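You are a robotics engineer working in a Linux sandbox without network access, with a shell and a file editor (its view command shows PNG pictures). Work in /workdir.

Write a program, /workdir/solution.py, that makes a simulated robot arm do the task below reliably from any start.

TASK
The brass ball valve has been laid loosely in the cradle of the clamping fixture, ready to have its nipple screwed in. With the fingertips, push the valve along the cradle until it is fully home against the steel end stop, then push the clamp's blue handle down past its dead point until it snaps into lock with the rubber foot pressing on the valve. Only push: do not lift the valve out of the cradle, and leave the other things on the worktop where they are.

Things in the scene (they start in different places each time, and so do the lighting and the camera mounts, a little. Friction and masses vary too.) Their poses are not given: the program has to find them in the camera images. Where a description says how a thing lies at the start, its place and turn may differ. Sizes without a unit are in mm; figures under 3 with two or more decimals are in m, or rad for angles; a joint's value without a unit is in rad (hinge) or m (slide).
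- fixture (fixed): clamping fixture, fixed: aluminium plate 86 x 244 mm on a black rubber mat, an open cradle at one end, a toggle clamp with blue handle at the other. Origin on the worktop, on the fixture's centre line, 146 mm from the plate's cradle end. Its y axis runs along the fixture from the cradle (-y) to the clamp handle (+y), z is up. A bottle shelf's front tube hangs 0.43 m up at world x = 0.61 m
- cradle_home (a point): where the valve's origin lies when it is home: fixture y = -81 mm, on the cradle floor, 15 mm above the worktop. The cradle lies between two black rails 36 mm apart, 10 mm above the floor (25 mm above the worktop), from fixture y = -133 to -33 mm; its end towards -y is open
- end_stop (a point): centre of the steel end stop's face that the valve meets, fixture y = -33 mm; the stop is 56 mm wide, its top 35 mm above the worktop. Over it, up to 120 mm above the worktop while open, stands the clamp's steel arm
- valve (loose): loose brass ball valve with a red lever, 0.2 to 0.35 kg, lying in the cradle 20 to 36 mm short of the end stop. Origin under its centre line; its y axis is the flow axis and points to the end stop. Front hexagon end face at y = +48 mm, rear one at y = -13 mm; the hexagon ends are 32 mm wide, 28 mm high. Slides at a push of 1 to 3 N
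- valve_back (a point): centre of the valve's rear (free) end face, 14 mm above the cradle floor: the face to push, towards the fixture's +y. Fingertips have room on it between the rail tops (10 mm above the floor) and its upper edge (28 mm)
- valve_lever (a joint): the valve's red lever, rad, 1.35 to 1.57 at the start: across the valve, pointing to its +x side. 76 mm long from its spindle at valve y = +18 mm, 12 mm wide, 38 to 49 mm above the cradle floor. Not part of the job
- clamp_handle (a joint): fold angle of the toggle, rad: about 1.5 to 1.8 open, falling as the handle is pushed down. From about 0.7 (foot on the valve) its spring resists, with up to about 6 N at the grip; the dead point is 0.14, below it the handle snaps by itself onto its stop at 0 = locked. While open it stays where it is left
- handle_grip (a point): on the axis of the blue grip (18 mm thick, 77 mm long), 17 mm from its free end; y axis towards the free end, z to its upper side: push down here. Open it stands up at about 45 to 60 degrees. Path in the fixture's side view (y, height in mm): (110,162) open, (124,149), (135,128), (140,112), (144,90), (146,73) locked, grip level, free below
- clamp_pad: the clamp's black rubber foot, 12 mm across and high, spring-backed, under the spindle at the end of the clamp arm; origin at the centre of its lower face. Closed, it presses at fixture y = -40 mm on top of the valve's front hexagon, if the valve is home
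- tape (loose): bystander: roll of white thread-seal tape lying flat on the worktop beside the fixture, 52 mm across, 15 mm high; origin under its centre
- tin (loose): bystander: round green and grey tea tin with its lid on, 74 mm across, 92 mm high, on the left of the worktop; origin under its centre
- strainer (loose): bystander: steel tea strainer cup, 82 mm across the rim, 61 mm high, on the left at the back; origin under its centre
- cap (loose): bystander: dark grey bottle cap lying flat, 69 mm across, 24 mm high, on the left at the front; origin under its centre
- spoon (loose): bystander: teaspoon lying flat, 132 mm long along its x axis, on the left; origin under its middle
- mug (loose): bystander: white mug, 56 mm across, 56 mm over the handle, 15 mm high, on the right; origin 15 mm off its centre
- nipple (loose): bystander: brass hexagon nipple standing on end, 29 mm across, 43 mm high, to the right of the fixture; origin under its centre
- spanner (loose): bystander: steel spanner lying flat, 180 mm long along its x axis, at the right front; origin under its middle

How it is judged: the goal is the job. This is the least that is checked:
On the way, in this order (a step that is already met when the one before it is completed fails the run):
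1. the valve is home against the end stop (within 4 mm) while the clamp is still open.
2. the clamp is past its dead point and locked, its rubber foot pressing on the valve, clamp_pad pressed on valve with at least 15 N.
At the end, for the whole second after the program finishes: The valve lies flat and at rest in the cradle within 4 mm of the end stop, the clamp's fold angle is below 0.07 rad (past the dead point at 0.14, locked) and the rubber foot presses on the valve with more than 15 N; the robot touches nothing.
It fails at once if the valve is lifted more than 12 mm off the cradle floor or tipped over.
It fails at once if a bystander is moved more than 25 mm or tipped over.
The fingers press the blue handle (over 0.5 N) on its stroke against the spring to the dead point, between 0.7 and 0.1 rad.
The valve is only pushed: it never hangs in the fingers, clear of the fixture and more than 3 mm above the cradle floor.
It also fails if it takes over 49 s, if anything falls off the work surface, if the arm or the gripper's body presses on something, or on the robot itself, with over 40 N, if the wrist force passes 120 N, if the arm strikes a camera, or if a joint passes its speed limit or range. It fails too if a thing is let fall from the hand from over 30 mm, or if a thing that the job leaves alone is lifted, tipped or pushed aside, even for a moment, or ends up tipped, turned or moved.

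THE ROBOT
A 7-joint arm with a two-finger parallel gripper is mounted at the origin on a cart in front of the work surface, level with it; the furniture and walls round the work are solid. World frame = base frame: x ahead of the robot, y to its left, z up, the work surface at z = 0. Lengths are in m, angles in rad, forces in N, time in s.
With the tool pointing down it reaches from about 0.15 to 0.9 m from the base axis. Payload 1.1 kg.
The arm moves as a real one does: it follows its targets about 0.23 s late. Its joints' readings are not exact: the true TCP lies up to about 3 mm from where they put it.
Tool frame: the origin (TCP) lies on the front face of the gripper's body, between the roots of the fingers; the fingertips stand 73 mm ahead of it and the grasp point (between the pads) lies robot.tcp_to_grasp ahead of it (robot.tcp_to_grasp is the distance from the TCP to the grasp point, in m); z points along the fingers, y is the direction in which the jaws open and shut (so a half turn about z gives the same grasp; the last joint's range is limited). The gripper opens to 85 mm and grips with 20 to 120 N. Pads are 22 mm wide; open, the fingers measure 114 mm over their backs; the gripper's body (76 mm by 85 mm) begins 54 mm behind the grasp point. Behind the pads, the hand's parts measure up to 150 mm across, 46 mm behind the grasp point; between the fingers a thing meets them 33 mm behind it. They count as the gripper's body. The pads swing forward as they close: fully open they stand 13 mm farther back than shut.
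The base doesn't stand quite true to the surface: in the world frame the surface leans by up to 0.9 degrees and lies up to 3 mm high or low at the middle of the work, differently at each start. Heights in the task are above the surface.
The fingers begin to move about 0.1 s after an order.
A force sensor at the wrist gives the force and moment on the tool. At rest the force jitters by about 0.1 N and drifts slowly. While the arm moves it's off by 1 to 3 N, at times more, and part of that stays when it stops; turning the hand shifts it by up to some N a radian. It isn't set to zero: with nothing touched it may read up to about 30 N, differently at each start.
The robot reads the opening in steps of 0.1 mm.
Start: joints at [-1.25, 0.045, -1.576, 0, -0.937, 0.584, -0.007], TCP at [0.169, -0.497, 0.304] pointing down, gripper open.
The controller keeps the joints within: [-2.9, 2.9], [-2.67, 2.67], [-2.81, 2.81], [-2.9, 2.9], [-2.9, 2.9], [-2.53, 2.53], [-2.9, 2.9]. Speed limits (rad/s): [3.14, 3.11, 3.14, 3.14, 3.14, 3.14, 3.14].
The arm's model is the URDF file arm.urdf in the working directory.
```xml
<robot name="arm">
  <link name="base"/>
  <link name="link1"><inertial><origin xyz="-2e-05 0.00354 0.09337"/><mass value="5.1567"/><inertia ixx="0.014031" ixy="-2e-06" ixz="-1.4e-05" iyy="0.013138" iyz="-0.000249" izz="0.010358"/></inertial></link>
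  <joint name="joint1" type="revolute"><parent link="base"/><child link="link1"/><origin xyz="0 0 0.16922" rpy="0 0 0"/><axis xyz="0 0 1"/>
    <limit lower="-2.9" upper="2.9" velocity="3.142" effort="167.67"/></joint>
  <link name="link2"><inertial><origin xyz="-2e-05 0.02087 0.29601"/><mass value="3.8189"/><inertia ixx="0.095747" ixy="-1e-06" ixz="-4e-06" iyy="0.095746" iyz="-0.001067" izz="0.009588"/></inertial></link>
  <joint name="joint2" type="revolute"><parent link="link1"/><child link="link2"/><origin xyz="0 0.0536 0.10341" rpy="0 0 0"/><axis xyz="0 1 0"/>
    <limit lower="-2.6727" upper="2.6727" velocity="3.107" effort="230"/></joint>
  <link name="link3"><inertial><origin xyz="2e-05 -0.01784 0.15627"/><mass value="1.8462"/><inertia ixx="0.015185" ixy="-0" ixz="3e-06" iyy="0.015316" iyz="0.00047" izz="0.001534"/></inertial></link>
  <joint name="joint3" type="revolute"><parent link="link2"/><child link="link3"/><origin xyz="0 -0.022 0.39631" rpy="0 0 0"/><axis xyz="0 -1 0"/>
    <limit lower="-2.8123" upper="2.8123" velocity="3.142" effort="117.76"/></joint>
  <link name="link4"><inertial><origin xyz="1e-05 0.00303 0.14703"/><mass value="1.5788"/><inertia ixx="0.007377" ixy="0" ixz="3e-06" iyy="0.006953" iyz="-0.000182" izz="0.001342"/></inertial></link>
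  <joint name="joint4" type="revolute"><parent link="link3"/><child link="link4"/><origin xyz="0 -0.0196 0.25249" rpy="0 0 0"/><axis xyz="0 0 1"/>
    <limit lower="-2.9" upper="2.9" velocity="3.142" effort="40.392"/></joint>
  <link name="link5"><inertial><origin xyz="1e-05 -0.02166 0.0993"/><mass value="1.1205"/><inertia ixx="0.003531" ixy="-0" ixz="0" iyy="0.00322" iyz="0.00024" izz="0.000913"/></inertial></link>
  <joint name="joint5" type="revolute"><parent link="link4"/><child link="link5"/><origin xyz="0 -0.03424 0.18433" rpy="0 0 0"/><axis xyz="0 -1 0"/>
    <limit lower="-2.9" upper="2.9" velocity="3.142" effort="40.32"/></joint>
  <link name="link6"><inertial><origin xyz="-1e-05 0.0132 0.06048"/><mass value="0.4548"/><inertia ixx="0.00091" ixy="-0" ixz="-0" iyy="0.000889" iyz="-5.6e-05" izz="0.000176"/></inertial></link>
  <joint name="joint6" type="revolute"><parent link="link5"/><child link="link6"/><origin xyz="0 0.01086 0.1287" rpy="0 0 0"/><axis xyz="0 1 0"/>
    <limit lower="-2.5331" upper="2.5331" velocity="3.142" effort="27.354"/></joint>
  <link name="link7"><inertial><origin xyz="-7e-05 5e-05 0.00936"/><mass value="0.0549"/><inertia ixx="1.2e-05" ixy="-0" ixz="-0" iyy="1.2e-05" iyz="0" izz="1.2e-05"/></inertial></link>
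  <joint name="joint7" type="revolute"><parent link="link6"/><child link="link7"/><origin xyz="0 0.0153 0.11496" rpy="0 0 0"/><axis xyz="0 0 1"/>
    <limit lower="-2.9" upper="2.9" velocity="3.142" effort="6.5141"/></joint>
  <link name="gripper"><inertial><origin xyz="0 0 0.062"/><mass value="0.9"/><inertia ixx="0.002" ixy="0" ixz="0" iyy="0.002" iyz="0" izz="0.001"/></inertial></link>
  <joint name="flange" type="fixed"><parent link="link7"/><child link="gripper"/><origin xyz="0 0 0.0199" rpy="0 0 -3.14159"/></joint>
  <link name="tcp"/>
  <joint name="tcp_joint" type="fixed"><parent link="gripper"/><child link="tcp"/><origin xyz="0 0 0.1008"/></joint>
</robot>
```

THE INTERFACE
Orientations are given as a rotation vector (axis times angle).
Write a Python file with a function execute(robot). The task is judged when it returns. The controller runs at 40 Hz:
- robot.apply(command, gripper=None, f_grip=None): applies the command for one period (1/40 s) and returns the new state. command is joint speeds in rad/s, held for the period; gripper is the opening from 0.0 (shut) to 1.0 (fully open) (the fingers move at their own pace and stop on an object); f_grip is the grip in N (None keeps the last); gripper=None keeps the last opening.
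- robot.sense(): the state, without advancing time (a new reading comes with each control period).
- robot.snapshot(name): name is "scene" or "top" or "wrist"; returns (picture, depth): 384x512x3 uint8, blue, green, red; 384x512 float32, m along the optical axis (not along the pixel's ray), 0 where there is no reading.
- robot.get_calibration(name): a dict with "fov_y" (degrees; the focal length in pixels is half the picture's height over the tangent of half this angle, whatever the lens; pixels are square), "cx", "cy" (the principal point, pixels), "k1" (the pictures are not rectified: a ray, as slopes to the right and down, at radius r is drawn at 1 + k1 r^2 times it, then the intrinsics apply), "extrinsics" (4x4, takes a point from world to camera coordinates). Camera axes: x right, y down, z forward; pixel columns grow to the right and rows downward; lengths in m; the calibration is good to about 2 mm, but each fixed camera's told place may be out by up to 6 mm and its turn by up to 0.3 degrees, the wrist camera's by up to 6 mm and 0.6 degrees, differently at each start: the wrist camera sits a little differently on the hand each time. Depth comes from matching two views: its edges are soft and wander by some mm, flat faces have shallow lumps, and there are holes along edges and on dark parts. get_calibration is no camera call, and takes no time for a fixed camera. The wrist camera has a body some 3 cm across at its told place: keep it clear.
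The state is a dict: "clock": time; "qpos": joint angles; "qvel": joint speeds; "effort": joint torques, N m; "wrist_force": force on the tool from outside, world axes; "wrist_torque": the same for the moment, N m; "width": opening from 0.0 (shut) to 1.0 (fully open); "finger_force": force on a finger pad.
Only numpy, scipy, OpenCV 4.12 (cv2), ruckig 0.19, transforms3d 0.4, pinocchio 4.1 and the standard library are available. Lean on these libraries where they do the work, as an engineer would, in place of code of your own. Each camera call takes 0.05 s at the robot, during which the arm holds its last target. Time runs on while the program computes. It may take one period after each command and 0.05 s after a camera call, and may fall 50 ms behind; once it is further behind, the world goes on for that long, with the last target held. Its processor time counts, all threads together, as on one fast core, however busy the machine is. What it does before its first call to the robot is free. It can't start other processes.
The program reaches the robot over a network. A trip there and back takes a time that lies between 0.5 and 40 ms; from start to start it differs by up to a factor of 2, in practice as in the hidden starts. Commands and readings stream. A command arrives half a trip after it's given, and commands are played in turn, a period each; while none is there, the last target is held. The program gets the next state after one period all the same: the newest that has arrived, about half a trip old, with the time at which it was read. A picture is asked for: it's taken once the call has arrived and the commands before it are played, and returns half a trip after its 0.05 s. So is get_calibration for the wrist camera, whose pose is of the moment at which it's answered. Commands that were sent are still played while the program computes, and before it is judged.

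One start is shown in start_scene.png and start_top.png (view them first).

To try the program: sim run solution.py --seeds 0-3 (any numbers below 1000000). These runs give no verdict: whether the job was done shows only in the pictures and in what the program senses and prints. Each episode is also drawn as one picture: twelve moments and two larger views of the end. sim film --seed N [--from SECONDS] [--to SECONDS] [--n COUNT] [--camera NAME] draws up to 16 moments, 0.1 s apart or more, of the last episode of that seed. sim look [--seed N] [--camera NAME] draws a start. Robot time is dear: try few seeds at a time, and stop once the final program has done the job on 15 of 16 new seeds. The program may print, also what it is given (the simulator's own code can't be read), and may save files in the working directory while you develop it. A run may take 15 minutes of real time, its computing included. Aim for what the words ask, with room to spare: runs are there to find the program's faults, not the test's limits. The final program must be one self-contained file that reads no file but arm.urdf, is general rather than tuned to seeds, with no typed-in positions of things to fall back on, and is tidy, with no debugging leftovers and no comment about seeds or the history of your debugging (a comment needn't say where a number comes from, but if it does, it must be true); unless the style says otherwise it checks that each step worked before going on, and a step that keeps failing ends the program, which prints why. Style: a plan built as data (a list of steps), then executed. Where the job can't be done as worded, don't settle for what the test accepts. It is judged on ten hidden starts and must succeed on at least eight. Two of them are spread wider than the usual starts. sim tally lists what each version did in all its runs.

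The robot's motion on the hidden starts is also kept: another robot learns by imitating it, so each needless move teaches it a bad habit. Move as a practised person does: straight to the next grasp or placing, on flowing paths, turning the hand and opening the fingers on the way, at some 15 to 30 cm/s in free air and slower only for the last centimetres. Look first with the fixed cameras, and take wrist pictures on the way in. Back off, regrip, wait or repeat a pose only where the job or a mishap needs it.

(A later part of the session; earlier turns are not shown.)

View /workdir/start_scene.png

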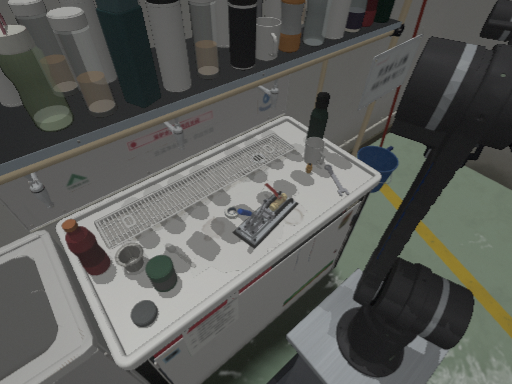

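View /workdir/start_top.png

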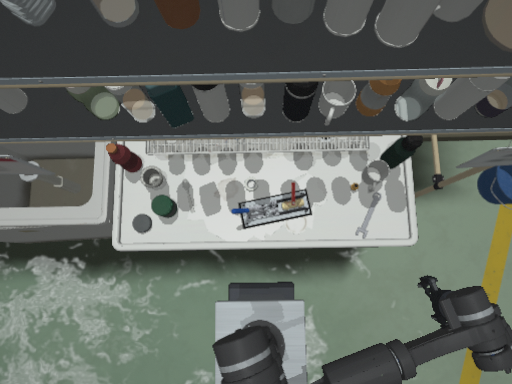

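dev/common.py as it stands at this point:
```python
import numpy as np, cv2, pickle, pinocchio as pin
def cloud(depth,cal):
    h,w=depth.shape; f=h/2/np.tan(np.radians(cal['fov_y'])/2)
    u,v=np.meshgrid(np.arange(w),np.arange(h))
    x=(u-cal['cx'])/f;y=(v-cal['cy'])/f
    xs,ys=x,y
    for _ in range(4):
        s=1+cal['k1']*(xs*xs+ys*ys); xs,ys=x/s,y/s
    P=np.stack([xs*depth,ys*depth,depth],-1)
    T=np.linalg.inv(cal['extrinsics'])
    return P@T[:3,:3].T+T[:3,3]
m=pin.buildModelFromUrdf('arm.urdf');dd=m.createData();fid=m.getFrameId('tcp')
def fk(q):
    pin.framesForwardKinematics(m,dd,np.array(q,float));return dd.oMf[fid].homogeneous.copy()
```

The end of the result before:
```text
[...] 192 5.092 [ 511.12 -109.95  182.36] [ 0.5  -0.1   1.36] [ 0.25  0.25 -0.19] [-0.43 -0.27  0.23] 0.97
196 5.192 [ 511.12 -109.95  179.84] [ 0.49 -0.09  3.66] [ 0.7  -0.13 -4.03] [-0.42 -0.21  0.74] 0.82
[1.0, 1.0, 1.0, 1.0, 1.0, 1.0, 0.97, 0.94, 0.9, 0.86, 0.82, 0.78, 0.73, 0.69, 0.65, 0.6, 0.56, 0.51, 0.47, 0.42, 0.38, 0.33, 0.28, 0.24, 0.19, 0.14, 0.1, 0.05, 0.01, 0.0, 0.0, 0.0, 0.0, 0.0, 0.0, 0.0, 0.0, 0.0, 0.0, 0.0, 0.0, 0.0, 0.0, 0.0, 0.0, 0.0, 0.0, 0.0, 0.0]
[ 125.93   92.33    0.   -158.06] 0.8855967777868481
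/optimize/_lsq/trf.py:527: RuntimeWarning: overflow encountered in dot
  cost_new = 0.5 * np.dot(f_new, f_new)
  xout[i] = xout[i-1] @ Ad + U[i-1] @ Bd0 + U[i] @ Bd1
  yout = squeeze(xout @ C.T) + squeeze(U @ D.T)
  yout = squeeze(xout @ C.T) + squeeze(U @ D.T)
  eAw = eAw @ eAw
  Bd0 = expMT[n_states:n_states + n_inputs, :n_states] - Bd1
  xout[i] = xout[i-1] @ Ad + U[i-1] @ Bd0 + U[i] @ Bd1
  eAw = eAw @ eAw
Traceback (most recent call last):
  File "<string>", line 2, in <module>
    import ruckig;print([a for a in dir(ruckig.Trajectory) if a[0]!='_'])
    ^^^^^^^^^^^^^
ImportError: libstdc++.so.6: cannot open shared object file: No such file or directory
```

```bash
cd /workdir; python -c "
import numpy, pinocchio, ruckig;print([a for a in dir(ruckig.Trajectory) if a[0]!='_'])"
cat > solution.py <<'E'
"""Push a ball valve home in its cradle, then press the toggle clamp's handle into lock.

The top camera finds the fixture roughly and the wrist camera refines it on the way. The hand
points down with its jaws nearly shut across the fixture. Routes are paths of the fingertips'
centre in the fixture's frame: x across, y from cradle to handle, z above the worktop, in m.
"""
from collections import deque
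from dataclasses import dataclass
from typing import Callable, Optional

import cv2
import numpy as np
import pinocchio as pin
import ruckig
from scipy.interpolate import BSpline
from scipy.optimize import least_squares

# Robot
DT = 1 / 40
LAG = 0.23
EXPOSURE = 0.05             # a picture is this much older than the state that follows it
JOINT_SPEED = 2.0
ACCELERATION, JERK = 0.7, 6.0
TIP = 0.073                 # TCP to fingertips
PAD_HALF_WIDTH = 0.011
OPEN_PAD_GAP = 0.085
OPEN_PAD_ROOT = 0.022       # TCP to the pads' near end, jaws open
PUSHING = 0.07              # opening that leaves a groove between the tips for the round grip
WRIST_HEIGHT = 0.31         # fingertips to wrist housing
WRIST_RADIUS, WRIST_SIDE = 0.055, 0.12

# Fixture and surroundings
PLATE_HALF_WIDTH, PLATE_ENDS = 0.043, (-0.146, 0.098)
STOP_Y = -0.033
HOME_BACK_Y = -0.094        # the rear hexagon face of a valve that is home
PUSH_HEIGHT = 0.032
GRIP_RADIUS = 0.009
GRIP_PATH = [               # y, z of the grip point and the grip's slope in degrees
    (0.110, 0.162, 56), (0.124, 0.149, 46), (0.135, 0.128, 32),
    (0.140, 0.112, 22), (0.144, 0.090, 9), (0.146, 0.073, 0)]
LEVER_CENTRE, OPEN_GRIP_CENTRE = (0.033, -0.092), (0.0, 0.098)
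SHELF_X, SHELF_MARGIN = 0.605, 0.025

RED, BRASS, BLUE = (0, 8, 100), (21, 11, 40), (110, 14, 90)     # hue, its range, least saturation
TRIES = 3


class StepFailed(Exception):
    pass


def require(condition, why):
    if not condition:
        raise StepFailed(why)


def transform(pose, points):
    return np.asarray(points) @ pose.rotation.T + pose.translation


def between(values, low, high):
    return (values > low) & (values < high)


def planar_pose(x, y, yaw):
    return pin.SE3(pin.rpy.rpyToMatrix(0.0, 0.0, yaw), np.array([x, y, 0.0]))


# ---------------------------------------------------------------- seeing

class Camera:
    def __init__(self, robot, name):
        self.robot, self.name = robot, name
        calibration = robot.get_calibration(name)
        self.told_pose = pin.SE3(np.array(calibration["extrinsics"])).inverse()
        focal = 192 / np.tan(np.radians(calibration["fov_y"]) / 2)
        u, v = np.meshgrid(np.arange(512), np.arange(384))
        x, y = (u - calibration["cx"]) / focal, (v - calibration["cy"]) / focal
        scale = 1.0
        for _ in range(3):
            scale = 1 + calibration["k1"] * (x * x + y * y) / scale ** 2
        self.rays = np.dstack([x / scale, y / scale, np.ones_like(x)])

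    def shoot(self, near=0.0, far=np.inf):
        """Points in the camera's frame and their HSV colours."""
        picture, depth = self.robot.snapshot(self.name)
        valid = between(depth, near, far)
        return self.rays[valid] * depth[valid, None], cv2.cvtColor(picture, cv2.COLOR_BGR2HSV)[valid]


def coloured(hsv, colour):
    hue, spread, saturation = colour
    off = np.abs((hsv[:, 0].astype(int) - hue + 90) % 180 - 90)
    return (off <= spread) & (hsv[:, 1] >= saturation) & (hsv[:, 2] >= 30)


def blobs(points, radius=0.05, least=12):
    """Centres of the dense groups among the points, as seen from above."""
    xy, centres = points[::1 + len(points) // 800, :2], []
    while len(xy) >= least:
        near = np.linalg.norm(xy[:, None] - xy, axis=2) < radius
        group = near[near.sum(axis=1).argmax()]
        if group.sum() < least:
            break
        centres.append(np.median(xy[group], axis=0))
        xy = xy[~group]
    return centres


def find_fixture(points, hsv):
    """Rough pose from the red lever and the blue grip that lie the right distance apart."""
    levers = blobs(points[coloured(hsv, RED) & between(points[:, 2], 0.025, 0.08)])
    grips = blobs(points[coloured(hsv, BLUE) & between(points[:, 2], 0.09, 0.21)])
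    span = np.subtract(OPEN_GRIP_CENTRE, LEVER_CENTRE)
    pairs = [(abs(np.linalg.norm(grip - lever) - np.linalg.norm(span)), lever, grip)
             for lever in levers for grip in grips]
    misfit, lever, grip = min(pairs, key=lambda pair: pair[0], default=(np.inf, None, None))
    require(misfit < 0.045, "no red lever and raised blue grip are in sight")
    yaw = np.arctan2(*(grip - lever)[::-1]) - np.arctan2(*span[::-1])
    middle = np.add(OPEN_GRIP_CENTRE, LEVER_CENTRE) / 2
    return planar_pose(*(lever + grip) / 2, yaw) * planar_pose(*-middle, 0.0)


def pad_offset(points):
    """How far the open finger pads appear from their true place, in the tool's frame."""
    offsets = []
    for side in (-1, 1):
        x, y, z = (points[side * points[:, 1] > 0.03] * [1, side, 1]).T
        pad = between(z, 0.032, 0.048)
        require(pad.sum() > 100, "the wrist camera does not see the finger pads")
        inner = np.median(y[pad & (y < np.percentile(y[pad], 10) + 0.0015)])
        front = np.median(x[pad & (x > np.percentile(x[pad], 90) - 0.0015)])
        root = between(y - inner, 0.0015, 0.005) & between(front - x, 0.0015, 0.005) & between(z, 0.014, 0.03)
        require(root.sum() > 3, "the wrist camera does not see the finger pads' ends")
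        offsets.append([front - PAD_HALF_WIDTH, side * (inner - OPEN_PAD_GAP / 2),
                        np.median(z[root]) - OPEN_PAD_ROOT])
    return np.mean(offsets, axis=0)


def fit_worktop(points):
    """The worktop's pose, from points in the fixture's presumed frame."""
    x, y, z = points[::7].T
    beside = between(np.abs(x), 0.07, 0.12) | (between(y, -0.23, -0.175) & (np.abs(x) < 0.12))
    beside &= np.abs(z) < 0.025
    require(beside.sum() > 200, "the worktop round the fixture is not in sight")
    basis, z = np.c_[x, y, np.ones_like(x)][beside], z[beside]
    plane = np.array([0, 0, np.median(z)])
    for band in (0.006, 0.003, 0.002):
        flat = np.abs(basis @ plane - z) < band
        plane = np.linalg.lstsq(basis[flat], z[flat], rcond=None)[0]
    return pin.SE3(pin.exp3(np.array([plane[1], -plane[0], 0])), np.array([0, 0, plane[2]]))


def fit_plate(points):
    """The fixture's pose on the worktop, from the points half way up the plate's edges."""
    edge = points[between(points[:, 2], 0.006, 0.0115), :2]
    centre, half = np.mean(PLATE_ENDS), np.array([PLATE_HALF_WIDTH, np.ptp(PLATE_ENDS) / 2])

    def beyond(pose):
        cos, sin = np.cos(pose[2]), np.sin(pose[2])
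        return np.abs((edge - pose[:2]) @ [[cos, -sin], [sin, cos]] - [0, centre]) - half

    pose = np.zeros(3)
    for scale in (0.008, 0.001):
        edge = edge[np.abs(beyond(pose).max(axis=1)) < 4 * scale]
        require(len(edge) > 60, "the fixture's plate is not in sight")
        pose = least_squares(lambda p: beyond(p).max(axis=1), pose, loss="cauchy", f_scale=scale,
                             x_scale=[0.001, 0.001, 0.01], max_nfev=15).x
    on_side, on_end = (np.abs(beyond(pose)) < 0.002).sum(axis=0)
    require(on_side > 40 and on_end > 15, "the plate's outline does not fit the picture")
    return planar_pose(*pose)


def measure_valve(points, hsv):
    """x of the valve's centre line, and y of its rear end."""
    x, y, z = points.T
    top = coloured(hsv, BRASS) & (np.abs(x) < 0.02) & between(y, -0.16, STOP_Y) & between(z, 0.036, 0.048)
    require(top.sum() > 80, "the valve is not seen in the cradle")
    return np.mean(np.percentile(x[top], [5, 95])), np.percentile(y[top], 1)


# ---------------------------------------------------------------- moving

class Curve:
    """A smooth curve guided by the given points, addressed by arc length."""

    def __init__(self, guides):
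        degree = min(3, len(guides) - 1)
        knots = np.r_[[0] * degree, np.linspace(0, 1, len(guides) - degree + 1), [1] * degree]
        self.points = BSpline(knots, np.array(guides), degree)(np.linspace(0, 1, 300))
        self.arc = np.r_[0, np.cumsum(np.linalg.norm(np.diff(self.points, axis=0), axis=1))]
        self.length = self.arc[-1]

    def at(self, distance):
        return np.array([np.interp(distance, self.arc, axis) for axis in self.points.T])


def progress(length, start_speed, speed, end_speed):
    """Jerk-limited distances along a curve, one for each control period."""
    request, timing = ruckig.InputParameter(1), ruckig.Trajectory(1)
    request.current_position, request.current_velocity = [0.0], [start_speed]
    request.target_position, request.target_velocity = [length], [end_speed]
    request.max_velocity, request.max_acceleration, request.max_jerk = [speed], [ACCELERATION], [JERK]
    ruckig.Ruckig(1).calculate(request, timing)
    times = np.arange(DT, timing.duration + (DT if end_speed == 0 else 0), DT)
    return [timing.at_time(min(time, timing.duration))[0][0] for time in times]


class Arm:
    """Streams fingertip poses to the robot and keeps its latest readings."""

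    def __init__(self, robot):
        self.model = pin.buildModelFromUrdf("arm.urdf")
        self.data = self.model.createData()
        tcp = self.model.frames[self.model.getFrameId("tcp")]
        self.tip_frame = self.model.addFrame(pin.Frame(
            "tip", tcp.parentJoint, tcp.placement * pin.SE3(np.eye(3), np.array([0, 0, TIP])),
            pin.FrameType.OP_FRAME))
        self.data = self.model.createData()
        self.robot = robot
        self.states = deque([robot.sense()], maxlen=12)
        self.q = np.array(self.states[-1]["qpos"])
        self.target = self.tip_pose(self.q)
        self.velocity = np.zeros(3)
        self.force_zero = self.mean_force(1)

    def tip_pose(self, q):
        pin.framesForwardKinematics(self.model, self.data, np.asarray(q))
        return self.data.oMf[self.tip_frame].copy()

    def tip_pose_before(self, age):
        """The measured fingertip pose, this long before the newest reading."""
        states = [*self.states, self.robot.sense()]
        clocks = [state["clock"] for state in states]
        joints = np.array([state["qpos"] for state in states]).T
        return self.tip_pose([np.interp(clocks[-1] - age, clocks, joint) for joint in joints])

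    def mean_force(self, count):
        return np.mean([state["wrist_force"] for state in list(self.states)[-count:]], axis=0)

    def force(self):
        return self.mean_force(2) - self.force_zero

    def command(self, target, opening):
        q = self.q.copy()
        for _ in range(2):
            pose = self.tip_pose(q)
            error = np.r_[target.translation - pose.translation, pin.log3(target.rotation @ pose.rotation.T)]
            jacobian = pin.computeFrameJacobian(self.model, self.data, q, self.tip_frame, pin.LOCAL_WORLD_ALIGNED)
            q += jacobian.T @ np.linalg.solve(jacobian @ jacobian.T + 1e-5 * np.eye(6), error)
        speeds = (q - self.q) / DT
        speeds /= max(1.0, np.abs(speeds).max() / JOINT_SPEED)
        self.q += speeds * DT
        self.velocity = (target.translation - self.target.translation) / DT
        self.target = target
        self.states.append(self.robot.apply(speeds, gripper=opening))

    def follow(self, guides, rotation, speed, end_speed, opening, stop):
        """Flows on from the present motion along the guides. True if `stop` ended it early."""
        start, start_speed = self.target, np.linalg.norm(self.velocity)
        lead = min(0.2 * start_speed, np.linalg.norm(guides[0] - start.translation) / 2)
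        lead_in = [start.translation + lead * self.velocity / start_speed] if start_speed > 0.02 else []
        curve = Curve([start.translation, *lead_in, *guides])
        turn = pin.log3(rotation @ start.rotation.T)
        for distance in progress(curve.length, start_speed, speed, end_speed):
            share = np.clip(distance / curve.length / 0.85, 0, 1)
            share = share * share * (3 - 2 * share)
            self.command(pin.SE3(pin.exp3(share * turn) @ start.rotation, curve.at(distance)), opening)
            if stop():
                self.velocity = np.zeros(3)
                return True
        return False


# ---------------------------------------------------------------- the job

class Job:
    """What is known of the scene, with the routes and checks that the plan refers to."""

    def __init__(self, robot):
        self.arm = Arm(robot)
        self.top, self.wrist = Camera(robot, "top"), Camera(robot, "wrist")
        self.mount = self.arm.target.inverse() * self.wrist.told_pose
        self.fixture = None
        self.lean = 0.0
        self.valve_x = self.valve_rear = None
        self.touch = None       # fingertip position at which the last move met resistance

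    def hand_rotation(self):
        """Fingers down, camera behind them, wrist leaning away from the shelf."""
        down = np.array([[0, -1, 0], [-1, 0, 0], [0, 0, -1.0]])
        return self.fixture.rotation @ pin.rpy.rpyToMatrix(0.0, -self.lean, 0.0) @ down

    def move(self, step):
        guides = transform(self.fixture, step.route(self))
        if step.zero_force:
            self.arm.force_zero = self.arm.mean_force(8)
        pushed = self.fixture.rotation @ np.array(step.push or (0, 0, 0))

        def resisted():
            if step.push:
                return -pushed @ self.arm.force() > step.force
            return np.linalg.norm(self.arm.force()) > step.force

        stopped = self.arm.follow(guides, self.hand_rotation(), step.speed, step.end_speed, step.opening, resisted)
        self.touch = self.fixture.actInv(self.arm.tip_pose_before(0).translation) if stopped else None
        require(step.push or not stopped, "the hand met something on its way")

    # Looks

    def calibrate_wrist(self):
        points, _ = self.wrist.shoot(far=0.2)
        offset = pad_offset(transform(self.mount, points) + [0, 0, TIP])
        require(np.abs(offset).max() < 0.012, "the finger pads are not where they should be in the picture")
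        self.mount.translation = self.mount.translation - offset

    def survey(self):
        points, hsv = self.top.shoot()
        self.fixture = find_fixture(transform(self.top.told_pose, points), hsv)
        ends = transform(self.fixture, [(0, -0.19, 0), (0, GRIP_PATH[-1][0], 0)])
        swing = np.maximum(0, np.sin(np.arctan2(ends[:, 1], ends[:, 0])))
        excess = np.max(ends[:, 0] + WRIST_RADIUS + WRIST_SIDE * swing) - (SHELF_X - SHELF_MARGIN)
        self.lean = np.arcsin(np.clip(excess / WRIST_HEIGHT, 0, 0.45))

    def wrist_view(self):
        """Points round the fixture, in its frame, and their colours."""
        points, hsv = self.wrist.shoot(near=0.165, far=0.6)
        camera = self.fixture.inverse() * self.arm.tip_pose_before(EXPOSURE) * self.mount
        points = transform(camera, points)
        near = (np.abs(points[:, 0]) < 0.12) & between(points[:, 1], -0.23, 0.2)
        return points[near], hsv[near]

    def look_at_fixture(self):
        points, hsv = self.wrist_view()
        fixture = self.fixture
        for fit in (fit_worktop, fit_plate):
            correction = fit(points)
            fixture, points = fixture * correction, transform(correction.inverse(), points)
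        self.valve_x, self.valve_rear = measure_valve(points, hsv)
        self.fixture = fixture

    # Routes

    def to_cradle(self):
        return [(0, -0.29, 0.21), (0, -0.20, 0.165), (0, -0.175, 0.125)]

    def behind_valve(self):
        y = self.valve_rear - PAD_HALF_WIDTH - 0.008
        return [(self.valve_x, y - 0.004, 0.07), (self.valve_x, y - 0.004, PUSH_HEIGHT),
                (self.valve_x, y + 0.003, PUSH_HEIGHT)]

    def nearly_home(self):
        return [(0, -0.113 - PAD_HALF_WIDTH - 0.004, PUSH_HEIGHT)]

    def against_stop(self):
        return [(0, HOME_BACK_Y - PAD_HALF_WIDTH + 0.006, PUSH_HEIGHT)]

    def over_clamp(self):
        y = self.touch[1]
        return [(0, y - 0.012, PUSH_HEIGHT + 0.004), (0, y - 0.012, 0.11), (0, -0.07, 0.19), (0, 0.0, 0.20)]

    def to_grip(self):
        return [(0, 0.05, 0.205), (0, 0.075, 0.186), self.on_grip(0) + (0, -0.008, 0.006)]

    def on_grip(self, index):
        """Where the fingertips are when their leading edge lies on the grip point."""
        y, z, slope = GRIP_PATH[index]
        slope = np.radians(slope)
        return np.array([-GRIP_RADIUS * np.sin(self.lean),
                         y - GRIP_RADIUS * np.sin(slope) - PAD_HALF_WIDTH, z + GRIP_RADIUS * np.cos(slope)])

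    def stroke(self):
        return [self.on_grip(index) for index in range(len(GRIP_PATH) - 1)] + [self.on_grip(-1) + (0, 0, 0.008)]

    def into_lock(self):
        return [self.on_grip(-1) - (0, 0, 0.005)]

    def clear_of_grip(self):
        return [self.on_grip(-1) + (0, 0, 0.04), (0, 0.15, 0.17)]


@dataclass(frozen=True)
class Step:
    name: str
    route: Optional[Callable] = None
    speed: float = 0.25
    end_speed: float = 0.0
    opening: float = PUSHING
    push: Optional[tuple] = None        # direction in which resistance is expected
    force: float = 20.0                 # the force that ends the move
    zero_force: bool = False
    check: Optional[Callable] = None


PLAN = [
    Step("calibrate the wrist camera", check=Job.calibrate_wrist),
    Step("find the fixture", check=Job.survey),
    Step("reach the cradle", Job.to_cradle, 0.30, 0.11, opening=1.0, check=Job.look_at_fixture),
    Step("get behind the valve", Job.behind_valve, 0.12, 0.035),
    Step("slide the valve", Job.nearly_home, 0.04, 0.012, push=(0, 1, 0), force=9, zero_force=True),
    Step("seat the valve", Job.against_stop, 0.012, push=(0, 1, 0), force=7),
    Step("cross the clamp", Job.over_clamp, 0.25, 0.15, force=60, check=Job.look_at_fixture),
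    Step("reach the handle", Job.to_grip, 0.18, 0.08),
    Step("swing the handle down", Job.stroke, 0.08, 0.015, push=(0, 0, -1), force=20, zero_force=True),
    Step("lock the handle", Job.into_lock, 0.015, push=(0, 0, -1), force=10),
    Step("lift off", Job.clear_of_grip, 0.2, force=60),
]


def execute(robot):
    job = Job(robot)
    for step in PLAN:
        if step.route:
            job.move(step)
        if step.check:
            step.check(job)
E
cat > dev/t1.py <<'E'
import sys,time;sys.path.insert(0,'.')
from common import *
import solution as S
np.set_printoptions(precision=2,suppress=True,linewidth=200)
class R:
    def get_calibration(s,n): return s.c
    def snapshot(s,n): return s.p
for f in ['g0','g1','g2','g3','e0','e1']:
    D=pickle.load(open(f'data/{f}.pkl','rb'));r=R()
    if f[0]=='g': r.p,r.c=D['wrist'];s=D['s']
    else: r.p,r.c,s=D['wrist0']
    cam=S.Camera(r,'w');mount=pin.SE3(fk(s['qpos'])).inverse()*cam.told_pose
    off=S.pad_offset(S.transform(mount,cam.shoot(far=.2)[0]));mount.translation=mount.translation-off
    r.p,r.c=D['top'];top=S.Camera(r,'t');p,h=top.shoot();F=S.find_fixture(S.transform(top.told_pose,p),h)
    print(f,off*1000,F.translation*1000,np.degrees(pin.rpy.matrixToRpy(F.rotation)))
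    if f[0]=='e':
      for j,(pic,c,s0,s1,s2) in enumerate(D['pics']):
        r.p=pic;t=time.process_time();p,h=cam.shoot(.165,.6)
        a=(s1['clock']-.05-s0['clock'])/(s1['clock']-s0['clock'])
        p=S.transform(F.inverse()*pin.SE3(fk(s0['qpos']*(1-a)+a*s1['qpos']))*mount,p);n=(abs(p[:,0])<.12)&S.between(p[:,1],-.23,.2);p=p[n];h=h[n];G=F
        try:
            for fit in (S.fit_worktop,S.fit_plate):
                c=fit(p);G=G*c;p=S.transform(c.inverse(),p)
            print('  ',j,G.translation*1000,np.degrees(pin.rpy.matrixToRpy(G.rotation)),'grip',G.act(np.array([0,.14,.09]))*1000,end=' ');print(np.array(S.measure_valve(p,h))*1000,round(time.process_time()-t,3))
        except S.StepFailed as e: print(j,e)
E
python dev/t1.py
```

```text
['at_time', 'degrees_of_freedom', 'duration', 'get_first_time_at_position', 'independent_min_durations', 'intermediate_durations', 'position_extrema', 'profiles']
g0 [-4.75  0.6   1.14] [506.35  56.84   0.  ] [ 0.    0.   -8.89]
g1 [-3.6   1.95 -1.27] [487.8   62.28   0.  ] [  0.     0.   -11.93]
g2 [ 0.05  0.16 -1.98] [449.7   42.55   0.  ] [ 0.   -0.    3.35]
g3 [-2.69 -4.17 -0.63] [476.64  44.82   0.  ] [ 0.   -0.    9.36]
e0 [-2.65 -4.12 -0.57] [476.64  44.82   0.  ] [ 0.   -0.    9.36]
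   0 [482.88  36.22   3.12] [ 0.14  0.31 11.42] grip [455.69 173.33  93.46] [  -2.42 -133.38] 0.127
   1 [483.22  36.97   2.74] [ 0.27  0.32 11.15] grip [456.73 174.01  93.41] [  -0.55 -132.02] 0.141
   2 [483.09  36.59   2.54] [ 0.28  0.3  10.83] grip [457.34 173.74  93.24] [  -0.42 -132.23] 0.131
   3 [482.85  36.26   2.37] [ 0.24  0.3  10.99] grip [456.7  173.4   92.96] 3 the valve is not seen in the cradle
   4 [482.26  37.53   2.63] [ 0.37  0.3  11.36] grip [455.28 174.31  93.53] [  -0.51 -131.43] 0.13
   5 [482.9   36.6    2.49] [ 0.39  0.32 10.87] grip [457.09 173.58  93.44] [  -0.34 -131.23] 0.14
   6 [481.6   41.12   1.99] [ 0.46  0.32 10.95] grip [455.64 177.96  93.1 ] [  -0.56 -134.79] 0.144
e1 [-3.65  1.94 -1.26] [487.44  62.94   0.  ] [  0.     0.   -11.55]
   0 [488.13  61.38   6.16] [  0.76  -0.71 -12.7 ] grip [517.54 197.02  98.01] [   0.48 -124.98] 0.097
   1 [487.01  62.04   5.16] [  0.77  -0.64 -12.88] grip [516.94 197.55  97.04] [   1.1  -124.92] 0.127
   2 [485.71  62.03   5.21] [  0.82  -0.69 -12.61] grip [514.92 197.62  97.2 ] [   1.2  -125.14] 0.13
   3 [485.7   61.6    4.99] [  0.74  -0.7  -12.55] grip [514.76 197.36  96.78] 3 the valve is not seen in the cradle
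   4 [485.94  62.63   4.97] [  0.89  -0.62 -12.38] grip [514.67 198.2   97.13] [   1.14 -123.75] 0.127
   5 [485.7   63.24   4.78] [  0.86  -0.58 -12.24] grip [514.17 198.93  96.86] [   0.75 -122.35] 0.128
   6 [486.16  66.27   4.04] [  0.84  -0.52 -12.62] grip [515.65 201.76  96.09] [   0.81 -127.38] 0.14
```

```bash
cd /workdir; python - <<'E'
s=open('solution.py').read()
s=s.replace('''    return np.asarray(points) @ pose.rotation.T + pose.translation
''','''    return cv2.transform(np.asarray(points)[None], pose.homogeneous[:3])[0]
''')
s=s.replace('''np.ones_like(x)])

    def shoot''','''np.ones_like(x)]).astype(np.float32).reshape(-1, 3)

    def shoot''')
s=s.replace('''        valid = between(depth, near, far)
        return self.rays[valid] * depth[valid, None], cv2.cvtColor(picture, cv2.COLOR_BGR2HSV)[valid]
''','''        valid = np.flatnonzero(between(depth, near, far))
        hsv = cv2.cvtColor(picture, cv2.COLOR_BGR2HSV).reshape(-1, 3)
        return self.rays.take(valid, axis=0) * depth.take(valid)[:, None], hsv.take(valid, axis=0)
''')
a=s.index('def fit_plate');b=s.index('def measure_valve')
s=s[:a]+'''def fit_plate(points, eye):
    """The fixture's pose on the worktop, from the points half way up the plate's edges.

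    Where an edge faces away from the eye, such points trail along the ray behind it, so the
    ray's crossing of the plate's top marks the edge instead.
    """
    edge = points[between(points[:, 2], 0.006, 0.0115)].astype(float)
    crossing = edge + (eye - edge) * ((PLATE_TOP - edge[:, 2:]) / (eye[2] - edge[:, 2:]))
    marks = np.stack([edge[:, :2], crossing[:, :2]])
    centre, half = np.mean(PLATE_ENDS), np.array([PLATE_HALF_WIDTH, np.ptp(PLATE_ENDS) / 2])

    def beyond(pose):
        cos, sin = np.cos(pose[2]), np.sin(pose[2])
        return np.abs((marks - pose[:2]) @ [[cos, -sin], [sin, cos]] - [0, centre]).min(axis=0) - half

    def misfit(pose):
        return np.maximum(*beyond(pose).T)

    pose = np.zeros(3)
    for scale in (0.008, 0.001):
        marks = marks[:, np.abs(misfit(pose)) < 4 * scale]
        require(marks.shape[1] > 60, "the fixture's plate is not in sight")
        pose = least_squares(misfit, pose, loss="soft_l1", f_scale=scale / 2, x_scale=[0.001, 0.001, 0.01],
                             ftol=1e-4, max_nfev=12).x
    on_side, on_end = (np.abs(beyond(pose)) < 0.002).sum(axis=0)
    require(on_side > 40 and on_end > 15, "the plate's outline does not fit the picture")
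    return planar_pose(*pose)


'''+s[b:]
s=s.replace("PLATE_HALF_WIDTH, PLATE_ENDS = 0.043, (-0.146, 0.098)","PLATE_HALF_WIDTH, PLATE_ENDS, PLATE_TOP = 0.043, (-0.146, 0.098), 0.015")
a=s.index('    def wrist_view');b=s.index('    # Routes')
s=s[:a]+'''    def wrist_view(self):
        """Points round the fixture, their colours and the camera's place, in the fixture's frame."""
        points, hsv = self.wrist.shoot(near=0.165, far=0.6)
        camera = self.fixture.inverse() * self.arm.tip_pose_before(EXPOSURE) * self.mount
        points = transform(camera, points)
        near = np.flatnonzero((np.abs(points[:, 0]) < 0.12) & between(points[:, 1], -0.23, 0.2))
        return points.take(near, axis=0), hsv.take(near, axis=0), camera.translation

    def look_at_fixture(self):
        points, hsv, eye = self.wrist_view()
        worktop = fit_worktop(points)
        found = worktop * fit_plate(transform(worktop.inverse(), points), worktop.actInv(eye))
        self.valve_x, self.valve_rear = measure_valve(transform(found.inverse(), points), hsv)
        self.fixture = self.fixture * found

'''+s[b:]
s=s.replace("guides = transform(self.fixture, step.route(self))","guides = transform(self.fixture, np.array(step.route(self), float))")
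s=s.replace("(0, -0.07, 0.19), (0, 0.0, 0.20)]","(0, -0.08, 0.185), (0, -0.01, 0.20)]")
open('solution.py','w').write(s)
t=open('dev/t1.py').read()
t=t.replace("p=S.transform(F.inverse()*pin.SE3(fk(s0['qpos']*(1-a)+a*s1['qpos']))*mount,p)","C=F.inverse()*pin.SE3(fk(s0['qpos']*(1-a)+a*s1['qpos']))*mount;p=S.transform(C,p)")
t=t.replace("""            for fit in (S.fit_worktop,S.fit_plate):
                c=fit(p);G=G*c;p=S.transform(c.inverse(),p)""","""            w=S.fit_worktop(p);c=w*S.fit_plate(S.transform(w.inverse(),p),w.actInv(C.translation));G=F*c;p=S.transform(c.inverse(),p)""")
open('dev/t1.py','w').write(t)
E
python dev/t1.py; echo; OPENBLAS_NUM_THREADS=1 OMP_NUM_THREADS=1 python dev/t1.py | tail -3
cat > dev/tail.py <<'E'

# ---- development logging
import pickle, os
_execute=execute
class Spy:
    def __init__(s,r): s.r=r; s.log=[]; s.pics=[]; s.job=None; s.step=''
    def __getattr__(s,n): return getattr(s.r,n)
    def apply(s,c,**k):
        st=s.r.apply(c,**k); j=s.job
        s.log.append(dict(st,step=s.step,cmd=j.arm.target.translation.copy(),fix=j.fixture.homogeneous.copy(),zero=j.arm.force_zero.copy())); return st
    def snapshot(s,n):
        p=s.r.snapshot(n); s.pics.append((n,p,s.r.sense())); return p
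def execute(robot):
    spy=Spy(robot); mv=Job.move; lk=Job.look_at_fixture
    def move(self,step):
        spy.job=self; spy.step=step.name
        try: return mv(self,step)
        finally: print(f"{robot.sense()['clock']:.2f} {step.name}: touch",None if self.touch is None else (self.touch*1000).round(1),'valve',None if self.valve_x is None else (round(self.valve_x*1000,1),round(float(self.valve_rear)*1000,1)),'fix',(self.fixture.translation*1000).round(1),np.degrees(pin.rpy.matrixToRpy(self.fixture.rotation)).round(1),'lean',round(np.degrees(self.lean),1)) if VERBOSE or self.touch is not None else None
    Job.move=move
    try: _execute(spy)
    finally:
        Job.move=mv
        for _ in range(10): spy.apply(np.zeros(7)) if spy.job else None
        spy.snapshot('wrist');spy.snapshot('top');spy.snapshot('scene')
        k=0
        while os.path.exists(f'data/r{k}.pkl'): k+=1
        print('saved',k)
        pickle.dump(dict(log=spy.log,pics=spy.pics,mount=spy.job.mount.homogeneous if spy.job else None,cal={n:robot.get_calibration(n) for n in ('top','wrist','scene')}),open(f'data/r{k}.pkl','wb'))
VERBOSE=True
E
cat solution.py dev/tail.py > dev/spy.py; sim run dev/spy.py --seeds 0
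```

```text
g0 [-4.75  0.6   1.14] [506.35  56.84   0.  ] [ 0.    0.   -8.89]
g1 [-3.6   1.95 -1.27] [487.8   62.28   0.  ] [  0.     0.   -11.93]
g2 [ 0.05  0.16 -1.98] [449.7   42.55   0.  ] [ 0.   -0.    3.35]
g3 [-2.69 -4.17 -0.63] [476.64  44.82   0.  ] [ 0.   -0.    9.36]
e0 [-2.65 -4.12 -0.57] [476.64  44.82   0.  ] [ 0.   -0.    9.36]
   0 [482.82  36.22   3.12] [ 0.14  0.31 11.45] grip [455.56 173.32  93.47] [  -2.41 -133.4 ] 0.039
   1 [483.34  37.     2.74] [ 0.27  0.32 11.06] grip [457.07 174.08  93.41] [  -0.52 -132.03] 0.044
   2 [482.88  36.55   2.55] [ 0.29  0.3  10.98] grip [456.77 173.63  93.24] [  -0.38 -132.23] 0.05
   3 [483.12  36.31   2.29] [ 0.22  0.29 11.  ] grip [456.93 173.48  92.82] 3 the valve is not seen in the cradle
   4 [482.68  37.67   2.63] [ 0.37  0.3  11.16] grip [456.18 174.54  93.53] [  -0.6  -131.49] 0.046
   5 [482.84  37.03   2.48] [ 0.39  0.32 10.88] grip [457.03 174.01  93.44] [  -0.37 -131.66] 0.047
   6 [482.    38.36   1.96] [ 0.46  0.32 10.94] grip [456.06 175.2   93.07] [  -0.42 -132.01] 0.047
e1 [-3.65  1.94 -1.26] [487.44  62.94   0.  ] [  0.     0.   -11.55]
   0 [487.47  61.53   6.15] [  0.76  -0.72 -12.51] grip [516.41 197.27  98.  ] [   0.82 -124.99] 0.035
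   1 [487.51  61.92   5.16] [  0.77  -0.64 -12.83] grip [517.34 197.45  97.04] [   0.52 -124.93] 0.038
   2 [486.53  61.87   5.22] [  0.82  -0.69 -12.79] grip [516.17 197.37  97.21] [   0.63 -125.15] 0.038
   3 [485.54  61.65   4.99] [  0.74  -0.7  -12.44] grip [514.34 197.47  96.77] 3 the valve is not seen in the cradle
   4 [486.75  62.54   4.98] [  0.89  -0.61 -12.66] grip [516.17 197.96  97.15] [   0.78 -123.86] 0.033
   5 [486.19  63.58   4.85] [  0.87  -0.57 -12.29] grip [514.8  199.21  96.96] [   0.41 -122.76] 0.04
   6 [485.74  63.56   4.  ] [  0.84  -0.52 -12.64] grip [515.28 199.04  96.05] [   0.66 -124.65] 0.041

   4 [486.75  62.54   4.98] [  0.89  -0.61 -12.66] grip [516.17 197.96  97.15] [   0.78 -123.86] 0.038
   5 [486.19  63.58   4.85] [  0.87  -0.57 -12.29] grip [514.8  199.21  96.96] [   0.41 -122.76] 0.035
   6 [485.74  63.56   4.  ] [  0.84  -0.52 -12.64] grip [515.28 199.04  96.05] [   0.66 -124.65] 0.045
seed 0: ran (12.54 s, 0.05 s of it while the program computed)
  peaks (forces smoothed over 0.04 s; joint_speed as a share of its limit): {'wrist_N': 11.53, 'joint_speed': 0.35}
  printed:
    2.23 reach the cradle: touch None valve None fix [486.9  61.7   0. ] [  0.    0.  -11.6] lean 6.6
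    3.16 get behind the valve: touch None valve (np.float64(0.2), -124.7) fix [487.4  61.7   5.8] [  0.7  -0.7 -12.8] lean 6.6
    3.53 slide the valve: touch None valve (np.float64(0.2), -124.7) fix [487.4  61.7   5.8] [  0.7  -0.7 -12.8] lean 6.6
    5.76 seat the valve: touch [   0.7 -105.7   32.6] valve (np.float64(0.2), -124.7) fix [487.4  61.7   5.8] [  0.7  -0.7 -12.8] lean 6.6
    6.93 cross the clamp: touch None valve (np.float64(0.2), -124.7) fix [487.4  61.7   5.8] [  0.7  -0.7 -12.8] lean 6.6
    7.66 reach the handle: touch None valve (np.float64(0.9), -102.3) fix [485.9  62.3   5.2] [  0.9  -0.6 -12.6] lean 6.6
    8.98 swing the handle down: touch None valve (np.float64(0.9), -102.3) fix [485.9  62.3   5.2] [  0.9  -0.6 -12.6] lean 6.6
    9.93 lock the handle: touch None valve (np.float64(0.9), -102.3) fix [485.9  62.3   5.2] [  0.9  -0.6 -12.6] lean 6.6
    10.83 lift off: touch None valve (np.float64(0.9), -102.3) fix [485.9  62.3   5.2] [  0.9  -0.6 -12.6] lean 6.6
    saved 0
seed 0 drawn, picture: /workdir/pics/film_7_0.png
1 run
```

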